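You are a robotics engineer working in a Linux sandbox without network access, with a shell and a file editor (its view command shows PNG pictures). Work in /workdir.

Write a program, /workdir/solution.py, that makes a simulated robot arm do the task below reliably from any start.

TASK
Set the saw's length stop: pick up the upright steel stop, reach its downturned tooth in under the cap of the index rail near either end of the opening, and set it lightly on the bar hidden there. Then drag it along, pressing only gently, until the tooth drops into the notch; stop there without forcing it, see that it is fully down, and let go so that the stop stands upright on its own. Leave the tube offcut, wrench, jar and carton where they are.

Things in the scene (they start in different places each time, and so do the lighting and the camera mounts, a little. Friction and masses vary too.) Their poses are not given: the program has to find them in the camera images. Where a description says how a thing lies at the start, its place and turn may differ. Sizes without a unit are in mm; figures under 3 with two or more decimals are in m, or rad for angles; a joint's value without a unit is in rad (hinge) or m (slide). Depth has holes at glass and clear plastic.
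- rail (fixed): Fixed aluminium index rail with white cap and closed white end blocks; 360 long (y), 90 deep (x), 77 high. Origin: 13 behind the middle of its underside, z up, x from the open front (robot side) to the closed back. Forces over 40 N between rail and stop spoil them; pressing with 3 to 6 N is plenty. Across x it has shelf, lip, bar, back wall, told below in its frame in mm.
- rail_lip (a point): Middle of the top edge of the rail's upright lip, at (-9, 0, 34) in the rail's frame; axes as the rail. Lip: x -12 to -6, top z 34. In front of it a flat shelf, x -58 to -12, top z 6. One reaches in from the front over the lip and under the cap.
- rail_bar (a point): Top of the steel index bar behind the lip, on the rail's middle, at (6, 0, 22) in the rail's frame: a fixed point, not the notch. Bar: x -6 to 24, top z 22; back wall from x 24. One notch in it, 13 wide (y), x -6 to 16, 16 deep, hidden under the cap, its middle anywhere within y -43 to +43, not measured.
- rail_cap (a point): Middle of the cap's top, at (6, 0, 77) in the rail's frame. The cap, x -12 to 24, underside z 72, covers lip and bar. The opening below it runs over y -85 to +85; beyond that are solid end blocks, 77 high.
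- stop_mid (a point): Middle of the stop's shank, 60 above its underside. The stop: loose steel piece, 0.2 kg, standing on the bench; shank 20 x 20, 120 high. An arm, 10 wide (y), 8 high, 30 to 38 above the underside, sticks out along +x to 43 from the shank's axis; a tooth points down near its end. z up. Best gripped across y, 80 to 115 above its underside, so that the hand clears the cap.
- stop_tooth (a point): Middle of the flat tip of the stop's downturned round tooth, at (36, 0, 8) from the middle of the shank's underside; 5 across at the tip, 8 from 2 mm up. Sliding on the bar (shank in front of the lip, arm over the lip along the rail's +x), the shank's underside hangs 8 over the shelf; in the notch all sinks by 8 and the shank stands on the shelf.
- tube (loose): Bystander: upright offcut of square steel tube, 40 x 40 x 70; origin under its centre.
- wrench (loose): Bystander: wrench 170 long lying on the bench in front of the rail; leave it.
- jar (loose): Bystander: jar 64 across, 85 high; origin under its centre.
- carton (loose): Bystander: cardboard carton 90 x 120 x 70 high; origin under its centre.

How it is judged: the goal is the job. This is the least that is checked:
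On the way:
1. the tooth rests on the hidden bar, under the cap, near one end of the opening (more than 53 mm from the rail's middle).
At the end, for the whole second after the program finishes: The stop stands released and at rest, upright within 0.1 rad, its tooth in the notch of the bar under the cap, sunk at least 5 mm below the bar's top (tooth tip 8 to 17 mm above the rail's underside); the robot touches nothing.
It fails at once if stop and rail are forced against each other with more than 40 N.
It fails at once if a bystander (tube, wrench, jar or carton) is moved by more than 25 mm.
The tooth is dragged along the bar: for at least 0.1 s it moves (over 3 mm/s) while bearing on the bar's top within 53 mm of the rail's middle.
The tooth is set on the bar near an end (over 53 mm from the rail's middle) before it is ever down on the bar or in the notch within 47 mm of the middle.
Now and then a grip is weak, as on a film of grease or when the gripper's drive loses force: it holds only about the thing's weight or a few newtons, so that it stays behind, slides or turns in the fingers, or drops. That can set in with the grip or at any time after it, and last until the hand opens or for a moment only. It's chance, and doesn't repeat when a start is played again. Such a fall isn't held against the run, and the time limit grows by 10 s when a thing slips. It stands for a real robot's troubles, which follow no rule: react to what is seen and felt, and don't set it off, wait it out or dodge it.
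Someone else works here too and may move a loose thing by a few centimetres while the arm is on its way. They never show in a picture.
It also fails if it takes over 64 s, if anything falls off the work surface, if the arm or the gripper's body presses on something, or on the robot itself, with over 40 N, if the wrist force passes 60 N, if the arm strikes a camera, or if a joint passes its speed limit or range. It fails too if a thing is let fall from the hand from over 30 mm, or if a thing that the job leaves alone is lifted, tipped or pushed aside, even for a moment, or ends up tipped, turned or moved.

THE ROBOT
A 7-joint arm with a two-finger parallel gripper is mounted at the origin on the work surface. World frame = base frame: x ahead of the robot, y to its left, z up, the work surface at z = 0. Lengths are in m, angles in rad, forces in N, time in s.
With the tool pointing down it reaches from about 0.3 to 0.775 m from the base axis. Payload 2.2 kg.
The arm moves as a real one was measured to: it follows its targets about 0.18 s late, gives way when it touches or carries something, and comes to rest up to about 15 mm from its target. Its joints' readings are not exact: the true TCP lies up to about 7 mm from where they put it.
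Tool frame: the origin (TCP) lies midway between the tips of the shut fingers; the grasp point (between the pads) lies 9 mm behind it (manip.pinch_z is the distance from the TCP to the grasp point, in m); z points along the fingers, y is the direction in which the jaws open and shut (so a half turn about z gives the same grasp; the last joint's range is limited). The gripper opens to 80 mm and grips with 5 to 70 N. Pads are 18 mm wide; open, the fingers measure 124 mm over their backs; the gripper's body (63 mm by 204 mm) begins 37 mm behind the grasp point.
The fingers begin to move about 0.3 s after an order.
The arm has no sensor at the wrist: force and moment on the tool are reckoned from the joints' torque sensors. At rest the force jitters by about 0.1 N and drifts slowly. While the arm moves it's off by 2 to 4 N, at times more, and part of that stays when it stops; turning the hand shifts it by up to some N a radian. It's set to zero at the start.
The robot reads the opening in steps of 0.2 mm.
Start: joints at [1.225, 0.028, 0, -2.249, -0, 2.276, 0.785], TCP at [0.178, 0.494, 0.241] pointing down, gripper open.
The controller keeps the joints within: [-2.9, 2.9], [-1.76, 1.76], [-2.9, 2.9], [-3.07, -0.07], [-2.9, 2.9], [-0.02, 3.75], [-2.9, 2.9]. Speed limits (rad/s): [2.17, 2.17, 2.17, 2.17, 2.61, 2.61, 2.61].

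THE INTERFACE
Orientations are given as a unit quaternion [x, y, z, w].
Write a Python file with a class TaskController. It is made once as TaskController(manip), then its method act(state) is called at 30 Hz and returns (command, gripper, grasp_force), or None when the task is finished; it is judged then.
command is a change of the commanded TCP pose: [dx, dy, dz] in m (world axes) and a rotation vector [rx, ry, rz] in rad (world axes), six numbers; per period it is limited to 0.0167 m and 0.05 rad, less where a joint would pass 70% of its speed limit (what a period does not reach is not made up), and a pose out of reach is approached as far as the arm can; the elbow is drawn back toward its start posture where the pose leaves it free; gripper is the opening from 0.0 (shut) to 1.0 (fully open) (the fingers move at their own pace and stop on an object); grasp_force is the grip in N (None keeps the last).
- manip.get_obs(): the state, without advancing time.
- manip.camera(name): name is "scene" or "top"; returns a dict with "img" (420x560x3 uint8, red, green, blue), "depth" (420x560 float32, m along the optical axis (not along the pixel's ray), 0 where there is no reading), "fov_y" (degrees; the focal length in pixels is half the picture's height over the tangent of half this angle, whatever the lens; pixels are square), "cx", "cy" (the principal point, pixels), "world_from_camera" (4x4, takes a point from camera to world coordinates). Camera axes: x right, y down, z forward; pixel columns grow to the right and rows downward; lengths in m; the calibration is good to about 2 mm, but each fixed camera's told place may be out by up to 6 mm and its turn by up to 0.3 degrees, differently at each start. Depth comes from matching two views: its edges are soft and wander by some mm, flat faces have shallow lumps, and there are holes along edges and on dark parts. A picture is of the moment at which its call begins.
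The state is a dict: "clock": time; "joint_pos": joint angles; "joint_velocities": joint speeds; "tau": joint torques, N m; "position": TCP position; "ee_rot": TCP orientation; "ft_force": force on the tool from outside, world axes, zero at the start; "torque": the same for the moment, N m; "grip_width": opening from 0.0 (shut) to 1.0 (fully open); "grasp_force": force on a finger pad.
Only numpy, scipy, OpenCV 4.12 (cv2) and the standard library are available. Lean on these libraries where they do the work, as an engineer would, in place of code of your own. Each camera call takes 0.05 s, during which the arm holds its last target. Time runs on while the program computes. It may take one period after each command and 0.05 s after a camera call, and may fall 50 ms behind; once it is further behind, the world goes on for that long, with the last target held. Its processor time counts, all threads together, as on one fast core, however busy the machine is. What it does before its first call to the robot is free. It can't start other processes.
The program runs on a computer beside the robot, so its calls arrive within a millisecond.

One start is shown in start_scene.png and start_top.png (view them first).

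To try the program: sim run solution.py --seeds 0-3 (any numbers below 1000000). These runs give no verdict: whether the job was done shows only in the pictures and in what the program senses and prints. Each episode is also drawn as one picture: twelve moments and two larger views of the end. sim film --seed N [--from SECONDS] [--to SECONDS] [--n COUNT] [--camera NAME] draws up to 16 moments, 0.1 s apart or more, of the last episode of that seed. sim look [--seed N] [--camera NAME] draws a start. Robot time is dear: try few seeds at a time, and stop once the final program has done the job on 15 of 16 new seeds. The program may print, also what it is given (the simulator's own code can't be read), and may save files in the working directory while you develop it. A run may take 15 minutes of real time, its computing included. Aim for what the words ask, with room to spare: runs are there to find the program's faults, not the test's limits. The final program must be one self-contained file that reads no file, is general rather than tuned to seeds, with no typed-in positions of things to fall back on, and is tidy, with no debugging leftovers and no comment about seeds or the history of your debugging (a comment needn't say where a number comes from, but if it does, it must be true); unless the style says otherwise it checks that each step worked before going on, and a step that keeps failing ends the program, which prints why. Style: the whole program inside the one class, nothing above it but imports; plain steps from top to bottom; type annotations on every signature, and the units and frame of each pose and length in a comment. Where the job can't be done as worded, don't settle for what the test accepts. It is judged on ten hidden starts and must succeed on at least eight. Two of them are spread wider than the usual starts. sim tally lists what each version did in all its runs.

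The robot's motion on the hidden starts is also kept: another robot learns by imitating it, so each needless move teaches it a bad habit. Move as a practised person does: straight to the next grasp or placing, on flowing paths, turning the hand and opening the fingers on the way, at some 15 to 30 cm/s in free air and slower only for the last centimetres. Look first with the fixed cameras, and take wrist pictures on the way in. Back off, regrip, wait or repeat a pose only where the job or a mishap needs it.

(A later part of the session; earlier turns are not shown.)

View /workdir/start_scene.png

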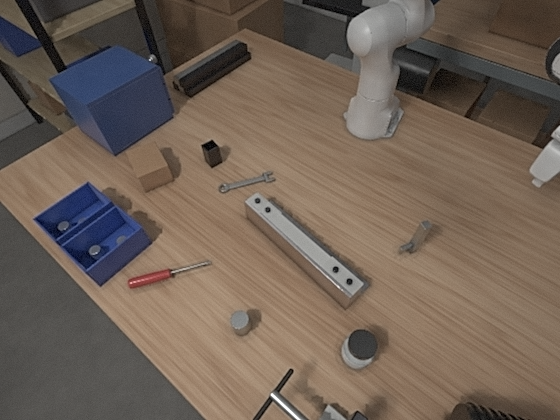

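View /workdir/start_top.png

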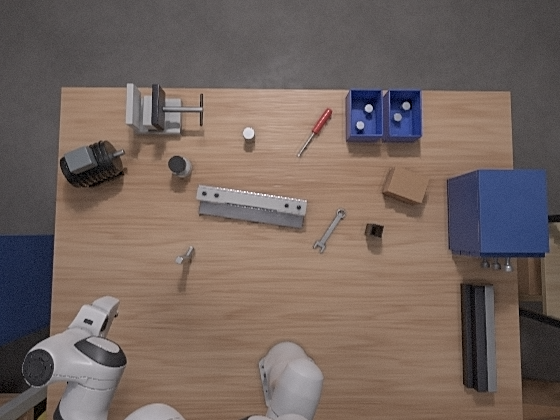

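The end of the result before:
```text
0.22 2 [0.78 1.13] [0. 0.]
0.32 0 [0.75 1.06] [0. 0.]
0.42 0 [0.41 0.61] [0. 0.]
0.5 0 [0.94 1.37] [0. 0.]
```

```bash
cd /workdir && awk 'length>120{print FILENAME":"NR": "length}' solution.py; python3 - <<'EOF'
import ast,re
s=open('/workdir/solution.py').read(); t=ast.parse(s)
for n in ast.walk(t):
    if isinstance(n,ast.FunctionDef):
        if n.returns is None or any(a.annotation is None and a.arg!='self' for a in n.args.args): print('unannotated',n.name)
        if len(re.findall(r'\b'+n.name+r'\b',s))<2: print('unused',n.name)
for k in set(re.findall(r'\b[A-Z][A-Z_]{2,}\b',s)):
    if s.count(k)<2: print('once',k)
for k in set(re.findall(r'self\.(\w+)',s)):
    if len(re.findall(r'\b'+k+r'\b',s))<2: print('attr once',k)
EOF
sed -n 110,145p solution.py; sed -n 325,345p solution.py
```

```text
solution.py:130: 121
solution.py:202: 124
solution.py:572: 130
solution.py:719: 123
solution.py:732: 124
solution.py:802: 122
solution.py:808: 141
solution.py:809: 129
solution.py:815: 122
solution.py:836: 122
solution.py:839: 121
unused __init__
unused act
once MORPH_CLOSE
once INTER_CUBIC
                print(f"At {self.state['clock']:.1f} s: {mishap}.")
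        else:
            raise RuntimeError(f"all {self.TRIES} tries went wrong")
        print("The stop stands upright with its tooth in the notch.")

    def pick(self, stop: np.ndarray) -> Steps:
        """Grips the shank of the stop at the pose `stop` across its y, following it if it is moved."""
        grip = self.choose_grip(stop)
        self.held, self.opening = np.linalg.inv(grip), 0.8
        gap = self.difference(stop @ grip, self.goal)
        if np.linalg.norm(gap[:2]) < 0.018 and np.linalg.norm(gap[3:]) < 0.4:
            self.move(stop @ grip, 0.15)
        else:
            stop = yield from self.approach(stop, grip)
        yield from self.finish(-0.2)
        yield from self.close()
        self.held[:3, 3] = (np.linalg.inv(self.hand()) @ stop)[:3, 3]
        self.loose = False

    def choose_grip(self, stop: np.ndarray) -> np.ndarray:
        """Settles on the nearer end of the opening and returns the hand's pose (stop frame) that suits the whole way."""
        self.side = 1.0 if self.in_rail_frame(stop[:3, 3])[1] > 0 else -1.0
        tcp = [0, 0, self.GRIP_HEIGHT - self.manip.pinch_z]  # m, stop frame
        grips = [self.pose(tcp, half_turn) for half_turn in ([np.pi, 0, 0], [0, np.pi, 0])]
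        for self.skew in (0.0, -0.1, -0.2, -0.3):
            front = self.stop_at([self.FRONT_X, self.side * self.START_Y, self.ENTRY_Z])
            far_end = self.stop_at([self.TRACK_X, -self.side * self.NOTCH_Y, self.BAR_Z])
            efforts = [self.effort([place @ grip for place in (stop, front, far_end)]) for grip in grips]
            if min(efforts) < self.STRAINED:
                break
        return grips[np.argmin(efforts)]

    def approach(self, stop: np.ndarray, grip: np.ndarray) -> Steps:
        """Starts the way down to `grip` (hand in the stop frame) and returns the stop's latest pose."""
        above = 0.07 * self.UP  # m, puts the fingertips well over the top of the shank
        self.move(self.shifted(stop @ grip, above), 0.28)
        stop = self.track_stop(expected, 0.025, fingertips - 0.005) if fingertips < 0.13 else None
        if stop is None:
            stop = yield from self.search()
        if stop[2, 2] < 0.7:
            stop = yield from self.stand_up(stop)
        return stop

    def brace(self) -> Steps:
        """Readies a stop that slips on the bar, where it would topple if let go, for being dragged on.

        It swings in the fingers until its toe meets the lip, which puts the tooth at the notch's far edge.
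        Turning it about the tooth shortens that reach, and tipping the hand takes back part of the swing.
        """
        self.loose = True
        _, y, z = self.tooth()  # m, rail frame
        self.skew = 0.3 * self.side if self.state["joint_pos"][6] > -2.3 else -0.3
        turned = self.stop_at([self.TRACK_X + 0.003, y, z - 0.006])
        pivot = self.GRIP_HEIGHT * self.UP  # m, stop frame
        self.halt()
        self.move(self.hand_for(turned @ self.pose(pivot, [0, 0.09, 0]) @ self.pose(-pivot)), 0.02)
        yield from self.finish(0.2)
```

```bash
cd /workdir && PYTHONPATH=dev:$PYTHONPATH python3 - <<'EOF'
from ed import Ed
e=Ed()
e.rep('''"""Settles on the nearer end of the opening and returns the hand's pose (stop frame) that suits the whole way."""''',
'''"""Chooses the nearer end of the opening and returns the hand's pose (stop frame) that suits the whole way."""''')
e.rep('''        for self.skew in (0.0, -0.1, -0.2, -0.3):
''','''        for skew in (0.0, -0.1, -0.2, -0.3):
            self.skew = skew
''')
e.rep('''            return self.tooth()[0] > self.LIP_X - 0.012 and self.error[:3] @ inward > 0.005 and self.advance(inward) < 0.003
''','''            held_back = self.error[:3] @ inward > 0.005 and self.advance(inward) < 0.003
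            return held_back and self.tooth()[0] > self.LIP_X - 0.012
''')
e.rep('''                path.append(path[-1] + pull + np.linalg.pinv(jacobian, 0.01) @ (self.difference(after, before) - jacobian @ pull))
''','''                step = np.linalg.pinv(jacobian, 0.01) @ (self.difference(after, before) - jacobian @ pull)
                path.append(path[-1] + pull + step)
''')
e.rep('''                    gaps, nearest = KDTree(spots).query(right + np.outer((along - along[0]) / np.ptp(along), left - right))
''','''                    expected = right + np.outer((along - along[0]) / np.ptp(along), left - right)
                    gaps, nearest = KDTree(spots).query(expected)
''')
e.rep('''        return self.pose(middle + rise * self.UP, np.arctan2(-axis[0], axis[1]) * self.UP) @ self.pose(-self.SCREWS.mean(0))
''','''        heading = np.arctan2(-axis[0], axis[1])
        return self.pose(middle + rise * self.UP, heading * self.UP) @ self.pose(-self.SCREWS.mean(0))
''')
e.rep('''        guesses = [self.shifted(guess, y * self.rail[:3, 1]) for guess, y in product((seated, leaning), (-0.01, 0, 0.01))]
''','''        guesses = [self.shifted(guess, y * self.rail[:3, 1]) for guess in (seated, leaning) for y in (-0.01, 0, 0.01)]
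''')
e.between('''        guesses = [self.pose(middle, heading''','''        return self.fit_stop(views, guesses, [0.015''','''        lying = [self.pose(middle, n * np.pi / 10 * self.UP) @ self.pose([0, 0, 0], [0, np.pi / 2, 0]) for n in range(20)]
        guesses = [pose @ self.pose([0, 0, -along], roll * self.UP)
                   for pose, along, roll in product(lying, (0.04, 0.06), (np.pi / 2, np.pi, -np.pi / 2))]
'''.replace('''        lying = [self.pose(middle, n * np.pi / 10 * self.UP) @ self.pose([0, 0, 0], [0, np.pi / 2, 0]) for n in range(20)]
''','''        tipped = self.pose([0, 0, 0], [0, np.pi / 2, 0])
        lying = [self.pose(middle, heading * self.UP) @ tipped for heading in np.arange(20) * np.pi / 10]
'''))
e.rep('''        offsets = np.arange(-4, 5) * 0.012
        guesses = [self.shifted(stop, [x, y, 0]) for x, y in product(offsets, offsets) if np.hypot(x, y) < radius + 0.005]
''','''        offsets = product(np.arange(-4, 5) * 0.012, repeat=2)  # m
        guesses = [self.shifted(stop, [x, y, 0]) for x, y in offsets if np.hypot(x, y) < radius + 0.005]
''')
e.between('''        """Fits the stop's shape to the depth''','''        corners = np.array(list(product((-0.02''','''        """Fits the stop's shape to the depth from the `starts` best poses of `guesses`, then to the pictures' edges.

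        `spread` is the doubt in a guess as shift (m) and rotation vector (rad); things higher than `ceiling` (m)
        are taken to be the robot. Returns the pose and its misfit: the share of the relief it leaves unexplained.
        """
''')
e.rep('''        self.skew = 0.3 * self.side if self.state["joint_pos"][6] > -2.3 else -0.3
''','''        self.skew = 0.3 * self.side if self.state["joint_pos"][6] > -2.3 else -0.3  # away from the wrist's limit
''')
e.rep("turn of the stop from square to the rail, if the wrist's range calls for one","turn of the stop from square to the rail, for the wrist's range or after a slip")
e.save()
EOF
awk 'length>120{print FILENAME":"NR": "length}' solution.py; sim run dev/logged.py --seeds 135,113,120 2>&1 | tail -70
```

```text
seed 135: ran (16.01 s, 0.19 s of it while the program computed)
  peaks (forces smoothed over 0.04 s; joint_speed as a share of its limit): {'wrist_N': 4.72, 'joint_speed': 0.46}
  printed:
    0.00 found [483.4 -219.2 0.0 | 0.0 0.0 -158.7]
    2.99 fit approach [483.8 -219.0 0.0 | 0.0 0.0 -158.7] 0.0771
    3.64 fit approach [483.4 -219.1 0.0 | 0.0 0.0 -159.1] 0.0567
    5.49 fit carry [0.8 -1.9 1.6 | 0.1 -0.0 0.6] 0.0361
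    8.07 fit reach_in [-4.3 6.2 1.2 | 1.0 0.7 -0.8] 0.0479
    10.59 end press_down True (4.3 -66.6 22.1)
    13.03 end drag True (1.3 -22.8 14.3)
    14.66 fit release [-30.4 -10.4 6.9 | 0.0 0.0 -12.7] 0.0723
    The stop stands upright with its tooth in the notch.
    saved 619_-138 t=14.7 press 1.7/4.6/5.9 N x -0.5..7.0 lipz 38.6..39.0
seed 113: ran (16.73 s, 0.08 s of it while the program computed)
  peaks (forces smoothed over 0.04 s; joint_speed as a share of its limit): {'wrist_N': 5.65, 'joint_speed': 0.37}
  printed:
    0.00 found [414.0 -348.5 0.0 | 0.0 0.0 -113.0]
    3.32 fit approach [414.8 -348.5 0.0 | 0.0 0.0 -115.5] 0.0677
    4.00 fit approach [415.0 -347.8 0.0 | 0.0 0.0 -113.5] 0.0605
    5.85 fit carry [1.5 -0.4 0.6 | -0.8 0.1 -0.4] 0.0475
    7.87 fit reach_in [2.8 9.0 0.3 | 0.7 0.1 -0.7] 0.0687
    10.48 end press_down True (4.6 -66.5 20.7)
    13.75 end drag True (-0.7 -1.6 14.6)
    15.38 fit release [-35.7 -1.4 6.5 | 0.0 0.0 2.0] 0.029
    The stop stands upright with its tooth in the notch.
    saved 520_-51 t=15.4 press 1.9/5.9/7.6 N x -2.8..6.9 lipz 40.0..40.8
seed 120: ran (17.23 s, 0.08 s of it while the program computed)
  peaks (forces smoothed over 0.04 s; joint_speed as a share of its limit): {'wrist_N': 4.04, 'joint_speed': 0.53}
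  printed:
    0.00 found [364.1 -390.8 0.0 | 0.0 0.0 83.1]
    3.48 fit approach [365.7 -389.4 0.0 | 0.0 0.0 86.0] 0.0581
    4.13 fit approach [364.7 -389.7 0.0 | 0.0 0.0 79.5] 0.0693
    5.98 fit carry [0.2 0.5 -0.9 | 0.3 -0.2 -2.7] 0.0873
    8.10 fit reach_in [-11.0 1.1 1.9 | 0.2 1.0 -0.2] 0.0623
    10.55 end press_down True (4.4 -66.2 23.7)
    14.25 end drag True (-0.6 9.5 12.8)
    15.88 fit release [-35.0 9.5 6.1 | 0.0 0.0 -2.8] 0.057
    The stop stands upright with its tooth in the notch.
    saved 667_31 t=15.9 press 1.8/5.3/6.6 N x -1.5..6.9 lipz 38.1..39.0
seed 113 drawn, picture: /workdir/pics/film_87_113.png
seed 120 drawn, picture: /workdir/pics/film_87_120.png
seed 135 drawn, picture: /workdir/pics/film_87_135.png
3 run
```

```bash
cd /workdir && PYTHONPATH=dev:$PYTHONPATH python3 - <<'EOF'
from replay import *
for k in ('619_-138','520_-51','667_31'):
    L=pickle.load(open(f'data/run_{k}.pkl','rb'))['log']; Q=np.array([l['joint_pos'] for l in L]); print(k,Q.min(0),Q.max(0))
EOF
cat dev/grab2.py; ls -la --time-style=full-iso data/s | head -20
```

View /workdir/pics/film_87_135.png

```text
619_-138 [-0.56 -0.15 -0.49 -2.58 -0.12  2.28 -2.62] [ 1.22  0.57  0.19 -1.88  0.23  2.63  0.79]
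520_-51 [-0.47 -0.16 -0.56 -2.6  -0.09  2.28 -2.63] [ 1.22  0.41  0.13 -2.24  0.25  2.69  0.79]
667_31 [-0.53 -0.16 -0.6  -2.58 -0.09  2.28 -1.67] [ 1.22  0.61  0.   -1.8   0.26  2.62  0.79]
import pickle
class TaskController:
    def __init__(self, manip): self.m = manip
    def act(self, state):
        pics=[('',n,state,self.m.camera(n)) for n in ('scene','top')]
        pickle.dump(dict(pics=pics), open('/workdir/data/s/%d.pkl'%(pics[0][3]['world_from_camera'][0,3]*1e7), 'wb'))
total 115928
drwxr-xr-x 2 agent agent    4096 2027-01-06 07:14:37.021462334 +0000 .
drwxr-xr-x 4 agent agent    4096 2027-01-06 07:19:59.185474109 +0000 ..
-rw-r--r-- 1 agent agent 3294288 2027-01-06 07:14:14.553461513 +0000 8793143.pkl
-rw-r--r-- 1 agent agent 3294288 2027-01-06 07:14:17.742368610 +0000 8824035.pkl
-rw-r--r-- 1 agent agent 3294288 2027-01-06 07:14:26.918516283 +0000 8835257.pkl
-rw-r--r-- 1 agent agent 3294288 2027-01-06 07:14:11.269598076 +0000 8847948.pkl
-rw-r--r-- 1 agent agent 3294288 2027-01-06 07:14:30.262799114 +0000 8872479.pkl
-rw-r--r-- 1 agent agent 3294288 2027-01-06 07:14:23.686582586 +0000 8880228.pkl
-rw-r--r-- 1 agent agent 3294288 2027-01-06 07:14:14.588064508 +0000 8889013.pkl
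-rw-r--r-- 1 agent agent 3294288 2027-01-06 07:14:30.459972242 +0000 8914441.pkl
-rw-r--r-- 1 agent agent 3294288 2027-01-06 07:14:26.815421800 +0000 8922285.pkl
-rw-r--r-- 1 agent agent 3294288 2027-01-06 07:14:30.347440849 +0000 8936544.pkl
-rw-r--r-- 1 agent agent 3294288 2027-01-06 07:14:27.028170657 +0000 8972078.pkl
-rw-r--r-- 1 agent agent 3294288 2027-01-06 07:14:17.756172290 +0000 8976592.pkl
-rw-r--r-- 1 agent agent 3294288 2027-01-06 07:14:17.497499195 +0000 8993165.pkl
-rw-r--r-- 1 agent agent 3294288 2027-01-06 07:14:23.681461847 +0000 9005435.pkl
-rw-r--r-- 1 agent agent 3294288 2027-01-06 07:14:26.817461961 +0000 9007041.pkl
-rw-r--r-- 1 agent agent 3294288 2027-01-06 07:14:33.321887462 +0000 9013547.pkl
-rw-r--r-- 1 agent agent 3294288 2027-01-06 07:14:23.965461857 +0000 9022772.pkl
```

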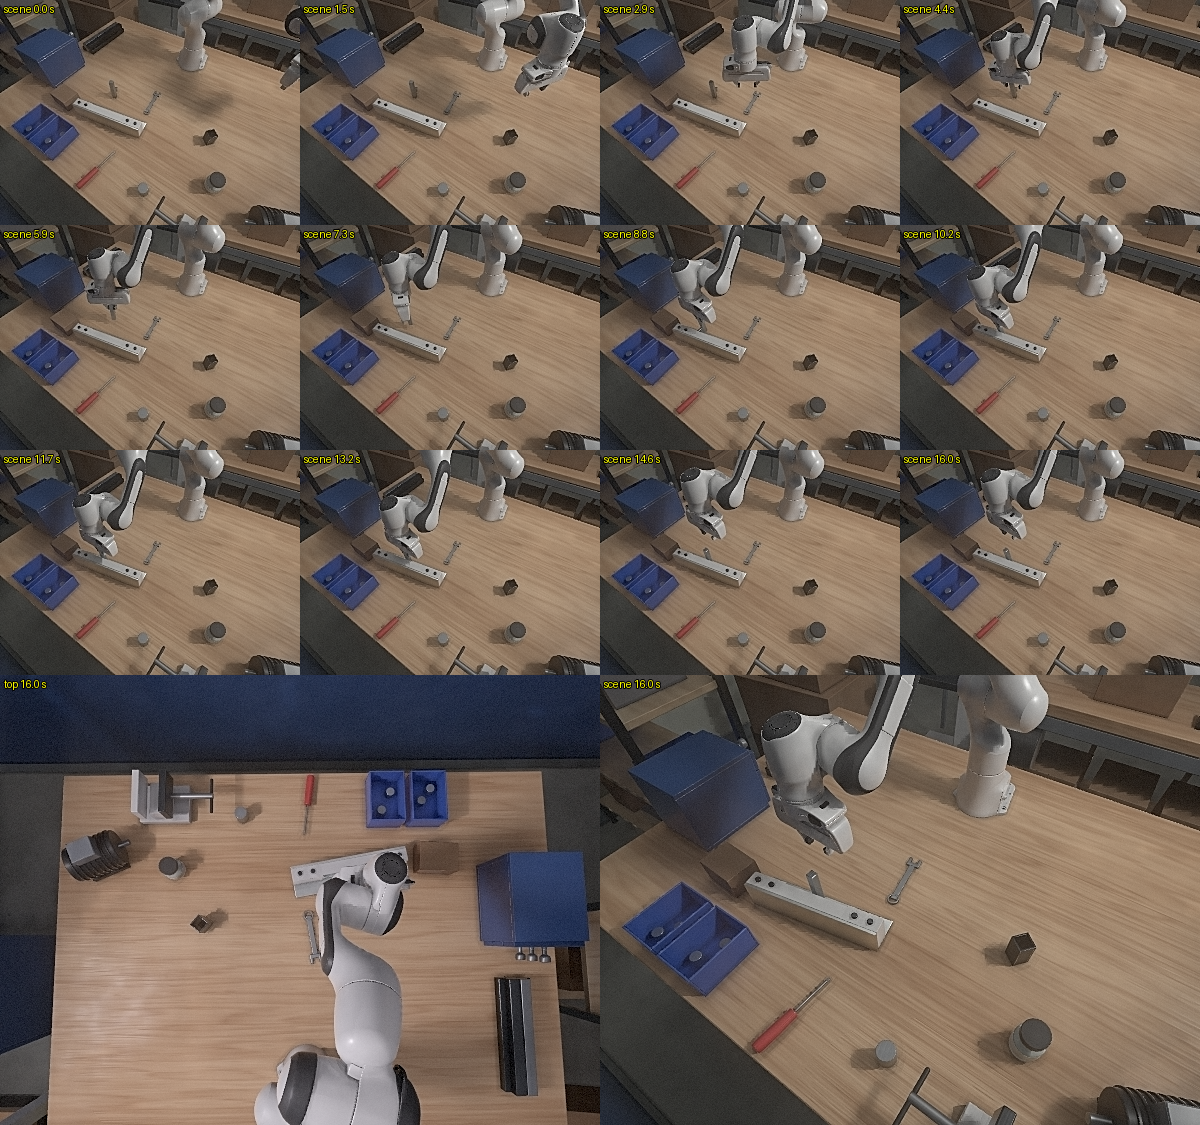

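```bash
cd /workdir && python3 - <<'EOF'
import glob,os
F=sorted(glob.glob('data/s/*')); O=sorted(F,key=os.path.getmtime)
for n in (5,10,14,15,24,31,32,36): print(n,100+O.index(F[n-1]),os.path.getmtime(F[n-1])%100)
print([(100+i,F.index(f)+1,round(os.path.getmtime(f)%100,1)) for i,f in enumerate(O)])
EOF
```

```text
5 125 70.26279902458191
10 126 70.34744095802307
14 116 63.681461811065674
15 121 66.81746196746826
24 130 73.5593044757843
31 114 60.69804501533508
32 129 73.33595848083496
36 135 77.02639317512512
[(100, 34, 51.2), (101, 33, 51.3), (102, 4, 51.3), (103, 35, 51.3), (104, 30, 54.2), (105, 1, 54.6), (106, 7, 54.6), (107, 22, 54.6), (108, 13, 57.5), (109, 18, 57.7), (110, 2, 57.7), (111, 12, 57.8), (112, 19, 60.6), (113, 20, 60.6), (114, 31, 60.7), (115, 26, 60.9), (116, 14, 63.7), (117, 6, 63.7), (118, 29, 63.7), (119, 17, 64.0), (120, 9, 66.8), (121, 15, 66.8), (122, 3, 66.9), (123, 11, 67.0), (124, 23, 70.2), (125, 5, 70.3), (126, 10, 70.3), (127, 8, 70.5), (128, 16, 73.3), (129, 32, 73.3), (130, 24, 73.6), (131, 27, 73.6), (132, 25, 76.6), (133, 28, 76.8), (134, 21, 76.9), (135, 36, 77.0)]
```

```bash
cd /workdir && for s in 116 117 118 119 124 125 126 127; do sim look --seed $s --camera top | tail -1; done; ls -t pics | head -10
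```

```text
picture: /workdir/pics/look_1.png
picture: /workdir/pics/look_2.png
picture: /workdir/pics/look_3.png
picture: /workdir/pics/look_4.png
picture: /workdir/pics/look_5.png
picture: /workdir/pics/look_6.png
picture: /workdir/pics/look_7.png
picture: /workdir/pics/look_8.png
look_8.png
look_7.png
look_6.png
look_5.png
look_4.png
look_3.png
look_2.png
look_1.png
film_87_135.png
film_87_120.png
```

```bash
cd /workdir && python3 - <<'EOF'
import glob,pickle,cv2,numpy as np
F=sorted(glob.glob('data/s/*')); I=[cv2.resize(pickle.load(open(f,'rb'))['pics'][1][3]['img'][...,::-1],(140,105),interpolation=3).astype(float) for f in F]
for k,s in enumerate((116,117,118,119,124,125,126,127),1):
    im=cv2.resize(cv2.imread(f'pics/look_{k}.png'),(140,105),interpolation=3); e=[abs(im-i).mean() for i in I]; print(s,np.argmin(e)+1,round(min(e),1))
EOF
```

```text
116 29 0.5
117 14 0.6
118 6 0.6
119 17 0.6
124 23 0.6
125 5 0.6
126 8 0.6
127 10 0.6
```

```bash
cd /workdir && sim run dev/logged.py --seeds 117,125 2>&1 | tail -40; sim film --seed 117 --from 4.5 --to 10 --n 12
```

```text
seed 117: ran (21.36 s, 0.07 s of it while the program computed)
  peaks (forces smoothed over 0.04 s; joint_speed as a share of its limit): {'wrist_N': 4.84, 'joint_speed': 0.54}; upsets: ['stop was moved 29 mm at 3.2 s']
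  printed:
    0.00 found [555.9 -359.0 0.0 | 0.0 0.0 86.0]
    3.41 fit approach [569.2 -333.7 0.0 | 0.0 0.0 85.1] 0.0577
    4.06 fit approach [568.7 -333.8 0.0 | 0.0 0.0 84.1] 0.0548
    5.67 WEAK in carry 40.5
    At 5.7 s: the grip has given way.
    6.08 put_down (-23.7 -307.8 11.8)
    6.08 fit put_down [0.9 1.0 0.2 | 0.8 0.3 -0.7] 0.0349
    6.42 end press_down True (-25.0 -307.3 9.8)
    7.12 fit recover [567.3 -332.1 0.0 | 0.0 0.0 86.6] 0.0175
    9.47 fit carry [3.4 0.6 0.9 | 0.0 -0.5 -3.5] 0.0756
    12.32 fit reach_in [-14.7 0.8 3.2 | 0.4 1.2 2.2] 0.0657
    14.84 end press_down True (4.5 -66.3 22.4)
    18.38 end drag True (-1.9 5.2 12.9)
    20.01 fit release [-35.9 4.0 6.6 | 0.0 0.0 -1.1] 0.0674
    The stop stands upright with its tooth in the notch.
    saved 611_6 t=20.0 press 1.3/3.6/6.4 N x -2.5..6.5 lipz 38.5..39.5
seed 125: ran (16.36 s, 0.09 s of it while the program computed)
  peaks (forces smoothed over 0.04 s; joint_speed as a share of its limit): {'wrist_N': 3.69, 'joint_speed': 0.44}; upsets: ['stop was moved 32 mm at 2.7 s']
  printed:
    0.00 found [470.2 -173.5 0.0 | 0.0 0.0 148.6]
    2.73 fit approach [470.9 -174.2 0.0 | 0.0 0.0 146.9] 0.119
    3.38 fit approach [497.0 -156.2 0.0 | 0.0 0.0 145.8] 0.097
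    3.79 fit approach [496.9 -156.5 0.0 | 0.0 0.0 144.6] 0.156
    5.64 fit carry [2.3 -0.7 1.0 | 0.2 0.3 0.4] 0.133
    8.93 fit reach_in [-13.8 0.6 4.3 | -0.2 1.0 -1.1] 0.0759
    11.41 end press_down True (4.7 -66.6 23.0)
    13.38 end drag True (3.1 -32.8 13.2)
    15.01 fit release [-32.3 -30.1 6.7 | 0.0 0.0 -1.0] 0.0663
    The stop stands upright with its tooth in the notch.
    saved 550_84 t=15.0 press 1.3/3.9/5.1 N x 1.6..5.6 lipz 38.7..39.7
seed 117 drawn, picture: /workdir/pics/film_89_117.png
seed 125 drawn, picture: /workdir/pics/film_89_125.png
2 run
picture: /workdir/pics/part_2_117.png
```

View /workdir/pics/part_2_117.png

```bash
cd /workdir && PYTHONPATH=dev:$PYTHONPATH python3 - <<'EOF'
from replay import *
L=pickle.load(open('data/run_611_6.pkl','rb'))['log']
for l in L:
    if 5.3<l['clock']<9.5 and (l['clock']<7.2 or int(l['clock']*30)%4==0): print('%.2f'%l['clock'],l['tag'],'F %.1f w %.1f'%(l['grasp_force'],l['grip_width']*80),fmt(np.array(l['position'])),np.array(l['ft_force']))
EOF
```

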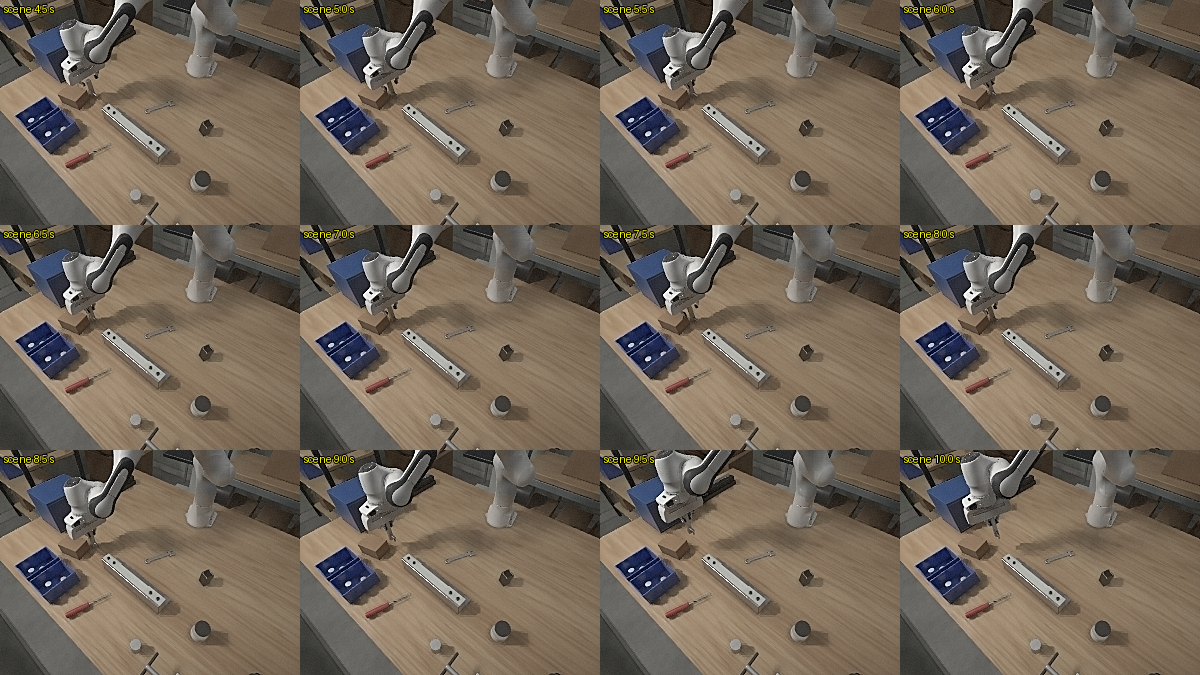

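```text
5.31 close F 0.0 w 25.2 (572.1 -334.2 82.0) [0.63 0.29 0.01]
5.34 close F 0.0 w 22.1 (572.1 -334.3 81.9) [2.26 0.13 0.41]
5.38 carry F 69.9 w 19.4 (572.2 -334.3 81.8) [1.1  0.92 0.92]
5.41 carry F 69.8 w 19.4 (572.1 -334.4 81.8) [ 1.1   0.4  -0.26]
5.44 carry F 69.8 w 19.4 (572.1 -334.4 81.8) [0.9  0.37 1.46]
5.47 carry F 69.8 w 19.4 (572.1 -334.4 81.8) [0.36 0.8  0.93]
5.51 carry F 69.8 w 19.4 (572.1 -334.4 81.8) [0.75 1.05 1.43]
5.54 carry F 69.8 w 19.4 (572.1 -334.5 81.8) [0.89 0.96 0.67]
5.58 carry F 69.8 w 19.4 (572.1 -334.5 81.9) [0.85 1.32 0.74]
5.61 carry F 69.8 w 19.4 (572.0 -334.6 81.9) [0.97 0.95 0.17]
5.64 carry F 69.8 w 19.4 (572.0 -334.8 82.0) [ 1.15  0.98 -0.49]
5.67 carry F 40.5 w 19.6 (571.9 -335.1 82.4) [ 0.63  0.98 -0.99]
5.71 carry F 25.6 w 19.6 (572.0 -335.4 83.0) [ 0.09  1.1  -1.9 ]
5.74 recover F 22.9 w 19.6 (572.3 -335.8 84.2) [ 0.05  1.43 -1.81]
5.78 recover F 22.3 w 19.6 (572.8 -336.2 86.0) [-0.25  0.5  -3.33]
5.81 recover F 22.2 w 19.6 (573.4 -336.6 88.4) [-0.74  0.54 -3.16]
5.84 recover F 22.1 w 19.6 (574.1 -336.9 90.7) [-0.68  0.17 -2.  ]
5.88 recover F 22.1 w 19.6 (574.7 -336.8 92.1) [0.01 0.14 0.28]
5.91 recover F 22.1 w 19.6 (574.9 -336.4 92.1) [-0.81 -0.59  0.46]
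5.94 recover F 22.1 w 19.6 (574.7 -336.1 91.2) [-1.79 -0.04  0.01]
5.97 recover F 22.1 w 19.6 (574.2 -335.8 89.7) [-1.63  0.09  0.31]
6.01 recover F 22.1 w 19.6 (573.5 -335.7 88.1) [-0.99  2.12  0.07]
6.04 recover F 22.1 w 19.6 (572.8 -335.8 86.5) [-0.95  0.16 -0.17]
6.12 press_down F 22.1 w 19.6 (571.4 -336.3 84.0) [-1.34 -1.12 -2.22]
6.16 press_down F 22.1 w 19.6 (571.1 -336.5 83.7) [-0.98 -1.07 -2.38]
6.19 press_down F 22.1 w 19.6 (571.0 -336.6 83.6) [-0.95 -0.62 -1.46]
6.22 press_down F 22.1 w 19.6 (571.0 -336.6 83.6) [-1.09 -1.32 -1.18]
6.26 press_down F 22.1 w 19.6 (571.0 -336.5 83.5) [-0.45 -1.34 -1.22]
6.29 press_down F 22.1 w 19.6 (571.1 -336.3 83.5) [-0.95 -0.89 -1.12]
6.33 press_down F 22.1 w 19.6 (571.2 -336.1 83.4) [-0.5  -0.84 -1.28]
6.36 press_down F 22.1 w 19.6 (571.3 -335.9 83.3) [-0.95 -0.69 -0.89]
6.39 press_down F 22.1 w 19.6 (571.4 -335.7 83.2) [-1.36  0.07 -1.78]
6.42 let_go F 22.1 w 19.6 (571.4 -335.5 83.2) [-1.11  0.24 -2.17]
6.46 let_go F 22.1 w 19.6 (571.4 -335.5 83.1) [-1.25  0.4  -2.15]
6.49 let_go F 22.1 w 19.6 (571.4 -335.5 83.0) [-1.35 -0.26 -2.22]
6.53 let_go F 22.1 w 19.6 (571.4 -335.3 82.9) [-1.95 -0.3  -1.41]
6.56 let_go F 22.1 w 19.6 (571.5 -335.1 82.8) [-1.35  0.5  -1.77]
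6.59 let_go F 22.1 w 19.6 (571.6 -334.8 82.6) [-0.97  0.77 -1.6 ]
6.62 let_go F 22.1 w 19.6 (571.7 -334.6 82.5) [-0.58  0.38 -0.69]
6.66 let_go F 22.1 w 19.6 (571.7 -334.4 82.4) [-1.13  0.77 -0.42]
6.69 let_go F 22.1 w 19.6 (571.6 -334.4 82.3) [-0.57  0.61 -0.64]
6.72 let_go F 22.1 w 19.6 (571.6 -334.5 82.2) [ 0.38  0.98 -0.36]
6.76 let_go F 0.0 w 20.9 (571.5 -334.6 82.1) [0.57 0.44 1.27]
6.79 let_go F 0.0 w 23.0 (571.3 -334.7 82.1) [0.33 0.64 0.74]
6.83 let_go F 0.0 w 25.9 (571.2 -334.8 82.0) [0.23 0.13 0.01]
6.86 let_go F 0.0 w 28.9 (571.2 -334.9 82.0) [0.17 0.2  0.58]
6.89 let_go F 0.0 w 32.0 (571.1 -334.9 81.9) [0.03 0.49 0.43]
6.92 let_go F 0.0 w 35.4 (571.1 -334.9 81.9) [-0.23  1.09  0.6 ]
6.96 let_go F 0.0 w 38.6 (571.1 -334.9 81.9) [0.1  1.58 0.54]
6.99 let_go F 0.0 w 41.9 (571.2 -334.8 81.8) [-0.84  1.84 -0.26]
7.03 let_go F 0.0 w 45.1 (571.2 -334.7 81.8) [-0.46  2.05 -0.51]
7.06 let_go F 0.0 w 48.5 (571.2 -334.7 81.7) [-0.42  2.07 -0.65]
7.09 let_go F 0.0 w 51.9 (571.2 -334.6 81.7) [-0.48  2.25 -0.35]
7.17 pick F 0.0 w 60.1 (571.3 -334.6 81.7) [-0.57  1.54 -0.22]
7.21 pick F 0.0 w 62.1 (571.3 -334.7 81.6) [-0.46  1.61 -0.04]
7.34 pick F 0.0 w 63.8 (571.3 -334.8 81.6) [ 0.06  1.72 -0.5 ]
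7.47 close F 0.0 w 64.0 (571.6 -335.1 81.7) [0.23 0.21 0.53]
7.61 close F 0.0 w 64.0 (572.3 -335.5 82.3) [-1.42 -0.54  0.08]
7.74 close F 0.0 w 64.0 (572.3 -335.1 82.6) [-1.6   0.73 -0.01]
7.88 close F 0.0 w 54.8 (571.2 -334.2 82.6) [-0.63  1.16  0.62]
8.01 close F 0.0 w 41.7 (570.2 -333.8 82.8) [-0.5   1.26 -0.02]
8.14 close F 0.0 w 28.6 (569.4 -333.5 83.1) [-0.14  1.32  0.6 ]
8.28 carry F 69.5 w 19.4 (568.9 -333.1 83.1) [0.32 0.81 1.04]
8.41 carry F 69.5 w 19.4 (568.6 -332.9 83.1) [-0.1  -0.08 -0.  ]
8.54 carry F 69.5 w 19.4 (568.0 -332.6 83.5) [-0.72  0.42 -1.56]
8.68 carry F 69.5 w 19.4 (569.1 -333.2 89.3) [-1.58  0.92 -3.02]
8.81 carry F 69.5 w 19.4 (570.1 -333.5 105.3) [-1.47  0.33 -3.83]
8.94 carry F 69.5 w 19.4 (569.8 -333.2 127.8) [ 0.08  0.55 -2.27]
9.07 carry F 69.5 w 19.4 (568.7 -332.7 149.5) [ 0.92 -1.62 -0.24]
9.21 carry F 69.5 w 19.4 (567.1 -331.8 167.2) [ 0.72 -0.25 -2.22]
9.34 carry F 69.5 w 19.4 (565.7 -330.8 179.9) [-2.17 -0.68 -0.55]
```

```bash
cd /workdir && PYTHONPATH=dev:$PYTHONPATH python3 - <<'EOF'
from replay import *
import os
for f in sorted(glob.glob('data/run_*.pkl'),key=os.path.getmtime):
    L=pickle.load(open(f,'rb'))['log']
    if 'tag' not in L[0]: continue
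    print(f[9:-4],[(t,round(min(l['grasp_force'] for l in L if l['tag']==t),1)) for t in ('carry','reach_in','press_down','drag') if any(l['tag']==t for l in L)])
EOF
```

```text
581_-8 [('carry', 68.0), ('reach_in', 68.1), ('press_down', 68.1), ('drag', 67.7)]
638_119 [('carry', 0.0), ('reach_in', 68.7), ('press_down', 0.0), ('drag', 68.7)]
653_54 [('carry', 0.0), ('reach_in', 69.6), ('press_down', 0.0), ('drag', 68.6)]
625_102 [('carry', 69.0), ('reach_in', 0.0), ('press_down', 0.0), ('drag', 69.0)]
664_-61 [('carry', 69.3), ('reach_in', 69.4), ('press_down', 5.0), ('drag', 4.7)]
552_85 [('carry', 68.8), ('reach_in', 68.8), ('press_down', 5.0), ('drag', 4.6)]
676_110 [('carry', 69.3), ('reach_in', 69.3), ('press_down', 5.0), ('drag', 4.7)]
587_-15 [('carry', 17.4), ('reach_in', 68.9), ('press_down', 68.9), ('drag', 4.8)]
572_-116 [('carry', 21.8), ('reach_in', 70.0), ('press_down', 5.0), ('drag', 4.7)]
537_108 [('carry', 68.6), ('reach_in', 68.6), ('press_down', 68.6), ('drag', 68.6)]
589_-23 [('carry', 5.0), ('reach_in', 70.0), ('press_down', 70.0), ('drag', 70.0)]
655_32 [('carry', 65.2), ('reach_in', 65.5), ('press_down', 65.5), ('drag', 4.8)]
544_57 [('carry', 3.2), ('reach_in', 69.8), ('press_down', 0.0), ('drag', 69.7)]
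530_75 [('carry', 66.9), ('reach_in', 67.0), ('press_down', 67.0), ('drag', 4.7)]
528_42 [('carry', 69.7), ('reach_in', 46.0), ('press_down', 70.0), ('drag', 70.0)]
619_-138 [('carry', 67.9), ('reach_in', 68.0), ('press_down', 68.0), ('drag', 67.5)]
520_-51 [('carry', 69.5), ('reach_in', 69.5), ('press_down', 69.5), ('drag', 69.3)]
667_31 [('carry', 69.8), ('reach_in', 69.8), ('press_down', 69.8), ('drag', 69.8)]
550_84 [('carry', 69.5), ('reach_in', 69.5), ('press_down', 69.5), ('drag', 69.4)]
611_6 [('carry', 25.6), ('reach_in', 69.5), ('press_down', 22.1), ('drag', 69.5)]
```

```bash
cd /workdir && PYTHONPATH=dev:$PYTHONPATH python3 - <<'EOF'
from ed import Ed
e=Ed()
e.rep('''    GRIP_FORCE = 70.0  # N
''','''    GRIP_FORCE, FIRM_FORCE = 70.0, 52.0  # N on a pad: as ordered, and the least that counts as a sound grip
''')
e.rep('state["grasp_force"] < self.GRIP_FORCE / 2','state["grasp_force"] < self.FIRM_FORCE')
e.rep('self.state["grasp_force"] > 0.7 * self.GRIP_FORCE','self.state["grasp_force"] > self.FIRM_FORCE')
e.rep('''        self.relax()
        yield from self.wait(0.3)
''','''        self.relax()
        yield from self.wait(0.3)  # for the arm to come to rest
''')
e.save()
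EOF
sim run solution.py --seeds 200-203
```

```text
seed 200: ran (19.84 s, 0.09 s of it while the program computed)
  peaks (forces smoothed over 0.04 s; joint_speed as a share of its limit): {'wrist_N': 10.48, 'joint_speed': 0.37}
  printed:
    At 10.4 s: the grip has given way.
    The notch holds the tooth, but the hand sank only 7 mm.
    The stop stands upright with its tooth in the notch.
seed 201: ran (17.25 s, 0.1 s of it while the program computed)
  peaks (forces smoothed over 0.04 s; joint_speed as a share of its limit): {'wrist_N': 4.34, 'joint_speed': 0.55}
  printed:
    The stop stands upright with its tooth in the notch.
seed 202: ran (21.0 s, 0.15 s of it while the program computed)
  peaks (forces smoothed over 0.04 s; joint_speed as a share of its limit): {'wrist_N': 4.89, 'joint_speed': 0.41}
  printed:
    At 5.8 s: the grip has given way.
    The stop stands upright with its tooth in the notch.
seed 203: ran (13.21 s, 0.07 s of it while the program computed)
  peaks (forces smoothed over 0.04 s; joint_speed as a share of its limit): {'wrist_N': 5.25, 'joint_speed': 0.46}; upsets: ['stop was moved 23 mm at 3.9 s']
  printed:
    At 7.0 s: the grip has given way.
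    Giving up: the stop is not to be seen.
seed 200 drawn, picture: /workdir/pics/film_93_200.png
seed 201 drawn, picture: /workdir/pics/film_93_201.png
seed 202 drawn, picture: /workdir/pics/film_93_202.png
seed 203 drawn, picture: /workdir/pics/film_93_203.png
4 run
```

View /workdir/pics/film_93_203.png

View /workdir/pics/film_93_200.png

```bash
cd /workdir && sim film --seed 203 --from 6.4 --to 9.4 --n 16
```

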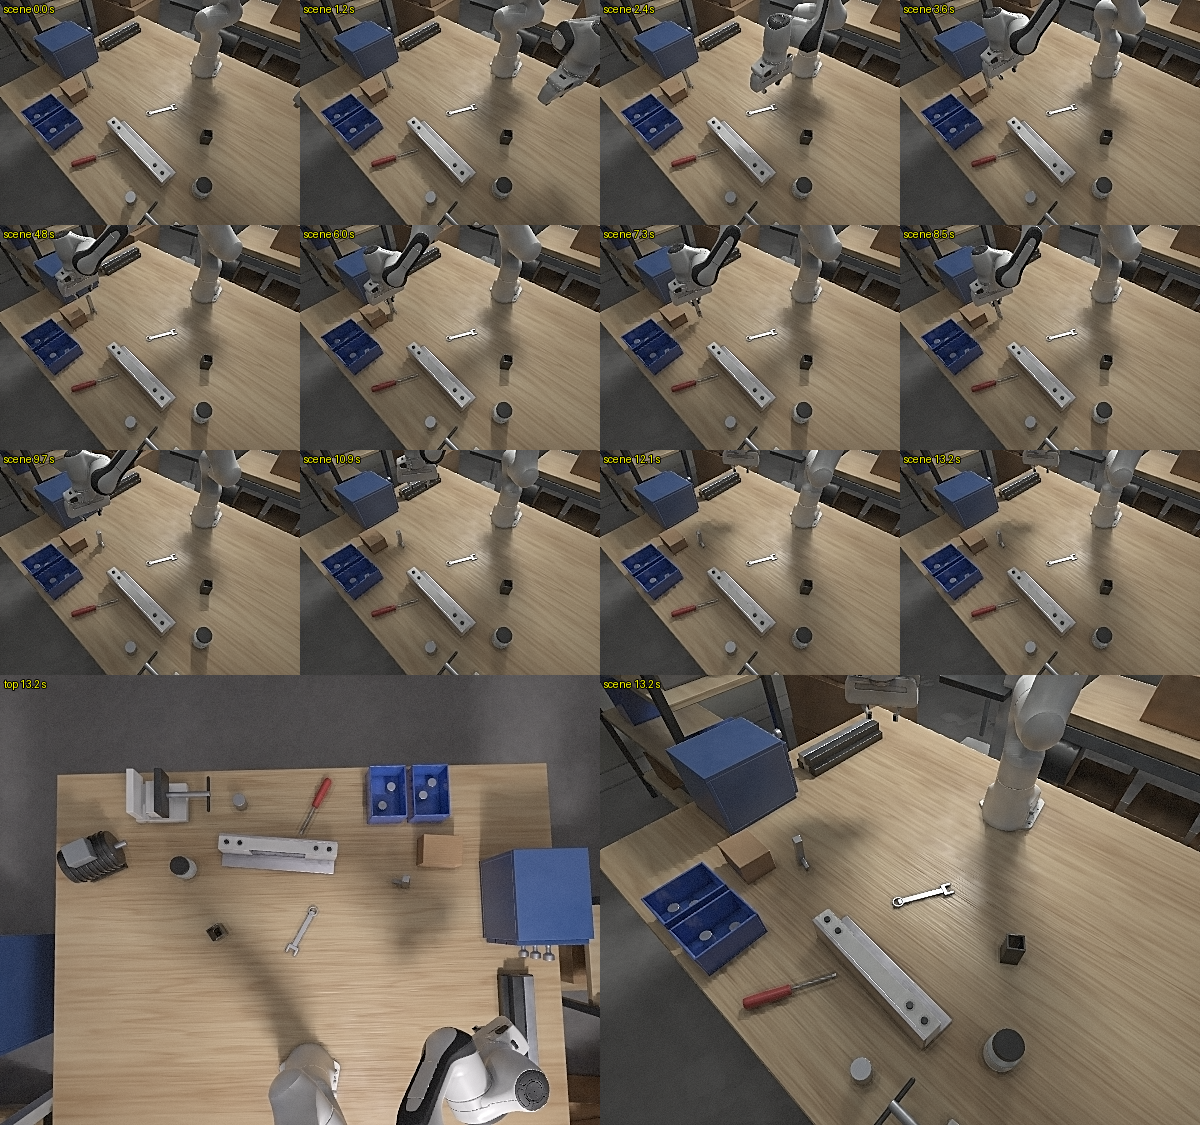

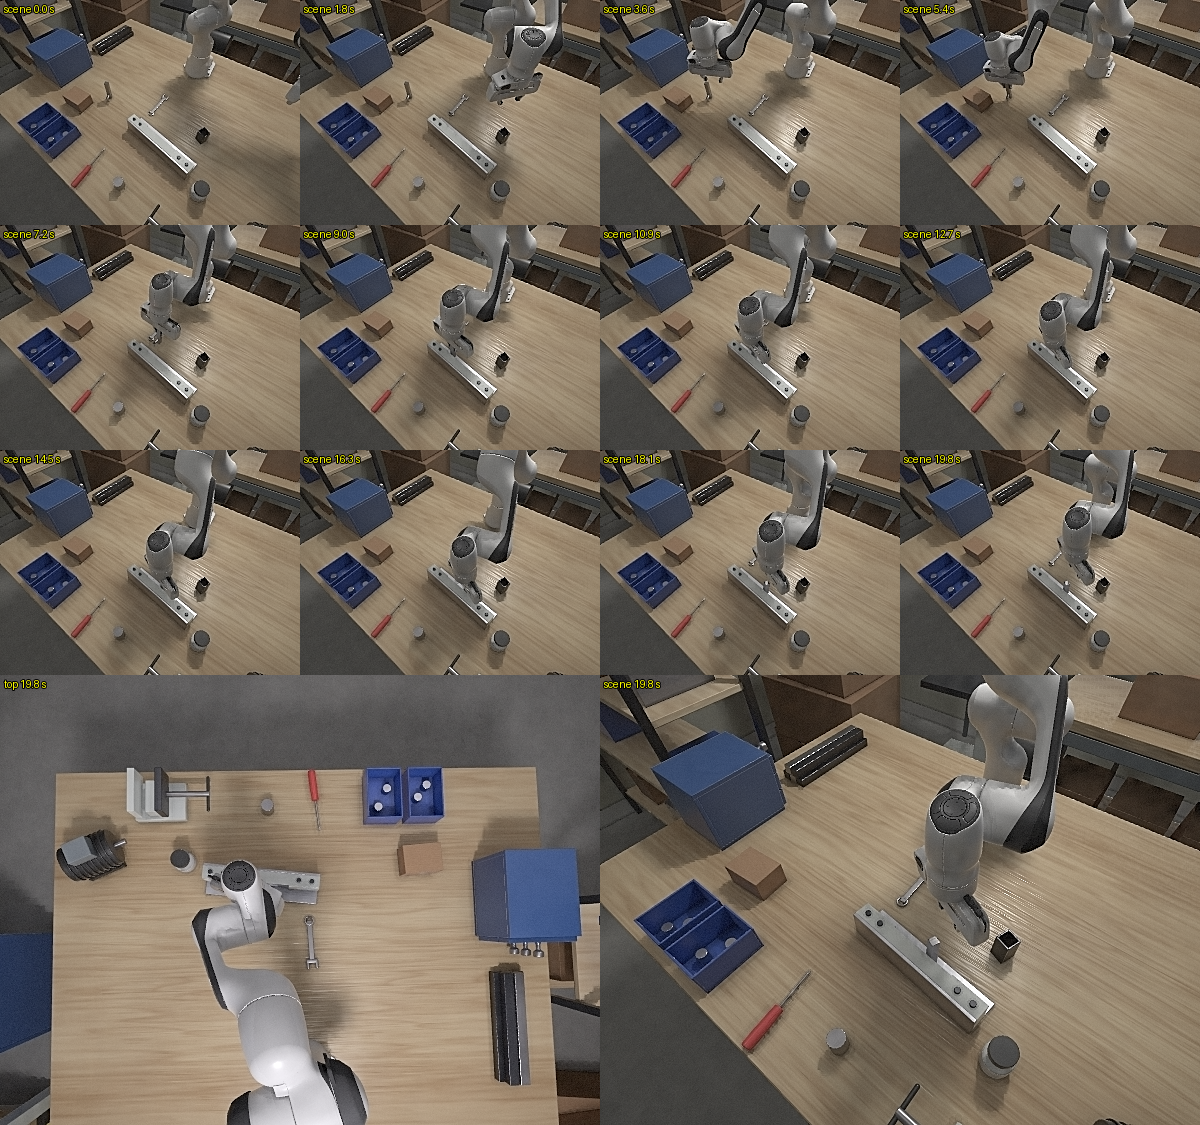

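```text
picture: /workdir/pics/part_3_203.png
```

View /workdir/pics/part_3_203.png

```bash
cd /workdir && cat dev/faults.py dev/f_lift.py; cat > dev/f_read.py <<'EOF'
import sys; sys.path.insert(0,'/workdir/dev')
import logged
class TaskController(logged.TaskController):
    """Feeds the program a low pad-force reading from 6.93 s until it opens the hand."""
    done=False
    def act(s,st):
        if st['clock']>6.93 and not s.done:
            if s.opening>0: s.done=True
            else: st=dict(st,grasp_force=22.)
        return super().act(st)
EOF
sim run dev/f_read.py --seeds 203
```

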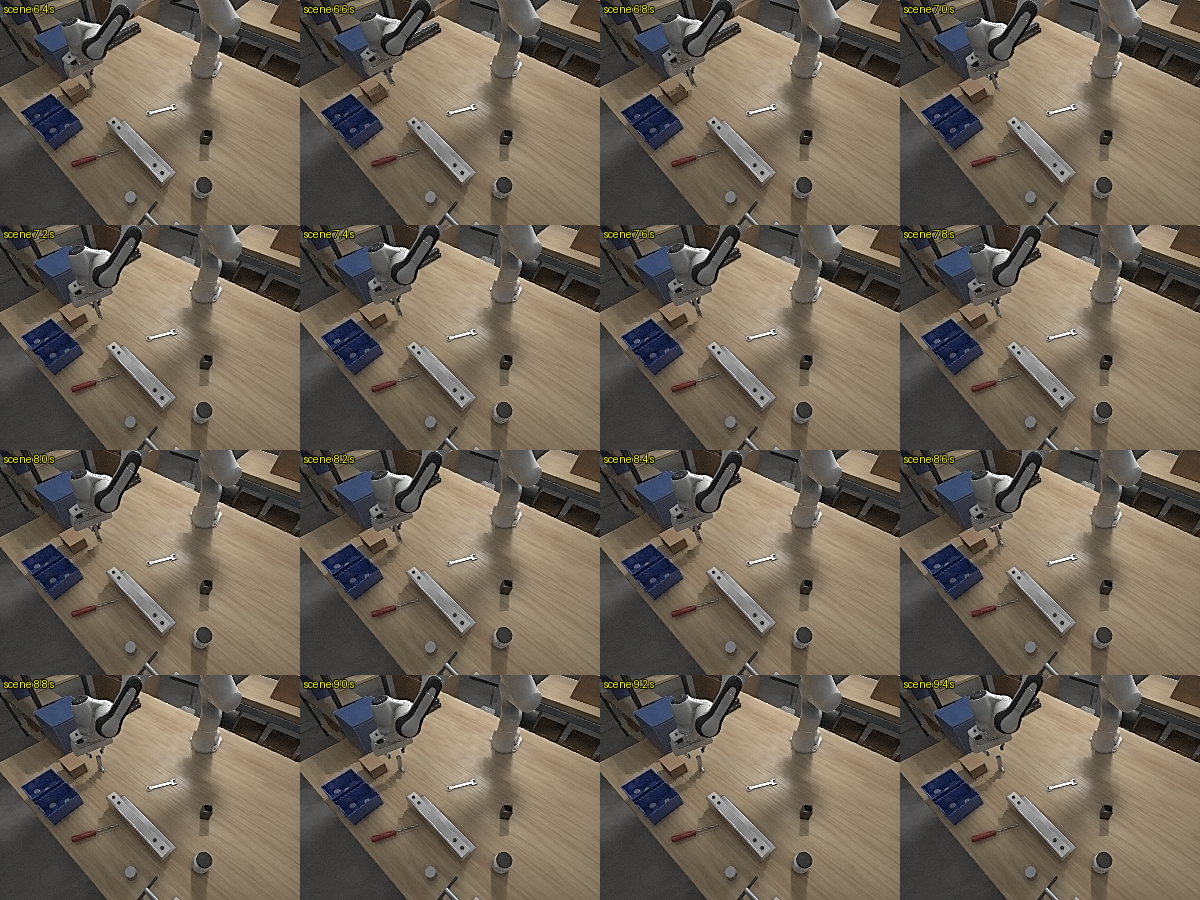

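```text
import sys; sys.path.insert(0,'/workdir/dev')
import numpy as np, logged
class Base(logged.TaskController):
    """Emulates a failing grip from when(), until the program opens the hand (or for SPAN s)."""
    MODE='weak'; MASK=False; SPAN=99; LOOSE=99; on=None; over=False
    def when(s): return False
    def act(s,st):
        if s.MASK and s.on is not None and not s.over: st=dict(st,grasp_force=70.)
        return super().act(st)
    def fault(s,r):
        if s.on is None and s.when():
            s.on=s.state['clock']; s.note('INJECT',s.MODE,s.tooth())
            if s.MODE=='low': s.held[:3,3]+=np.array([0,0,s.BY])@s.hand()[:3,:3]; s.move(s.shifted(s.goal,[0,0,-s.BY]),.1,ramp=.1); s.over=True
        if s.on is not None and not s.over:
            if r[1]>0.1 or s.MODE=='loose' and s.state['clock']>s.on+s.LOOSE or s.state['clock']>s.on+s.SPAN: s.over=True
            elif s.MODE=='weak': return r[0],0.,5.
            else: return r[0],0.262,r[2]
        return r
    def since(s,tag,t): return tag in s.t0 and s.state['clock']>s.t0[tag]+t
import sys; sys.path.insert(0,'/workdir/dev')
import faults
class TaskController(faults.Base):
    MODE='loose'
    def when(s): return s.since('carry',0.1)
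seed 203: ran (22.32 s, 0.07 s of it while the program computed)
  peaks (forces smoothed over 0.04 s; joint_speed as a share of its limit): {'wrist_N': 5.37, 'joint_speed': 0.54}; upsets: ['stop was moved 23 mm at 3.9 s']
  printed:
    0.00 found [566.8 -415.6 0.0 | 0.0 0.0 89.5]
    3.61 fit approach [566.8 -413.5 0.0 | 0.0 0.0 88.7] 0.0418
    4.26 fit approach [556.3 -394.9 0.0 | 0.0 0.0 85.4] 0.0868
    4.67 fit approach [555.8 -395.9 0.0 | 0.0 0.0 92.1] 0.0489
    6.53 fit carry [2.2 -0.7 0.2 | 0.8 0.9 -0.3] 0.0548
    6.94 WEAK in carry 22
    At 7.0 s: the grip has given way.
    7.31 put_down (-73.0 -386.0 37.9)
    7.31 fit put_down [-0.7 1.9 -1.2 | 0.5 -0.0 -1.3] 0.0638
    9.86 end press_down True (-74.2 -385.7 7.5)
    10.56 fit recover [554.7 -332.4 0.0 | 0.0 0.0 74.7] 0.0792
    12.21 fit carry [2.4 -0.3 -2.0 | 0.5 0.7 -0.3] 0.0421
    14.12 fit reach_in [-10.0 2.0 2.4 | -0.2 0.5 1.3] 0.0524
    16.61 end press_down True (4.0 -65.4 22.9)
    19.34 end drag True (3.8 -13.7 13.2)
    20.98 fit release [-33.7 -14.3 6.2 | 0.0 0.0 0.4] 0.0557
    The stop stands upright with its tooth in the notch.
    saved 676_81 t=21.0 press 1.7/2.9/4.5 N x 2.5..5.4 lipz 39.3..39.6
seed 203 drawn, picture: /workdir/pics/film_94_203.png
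1 run
```

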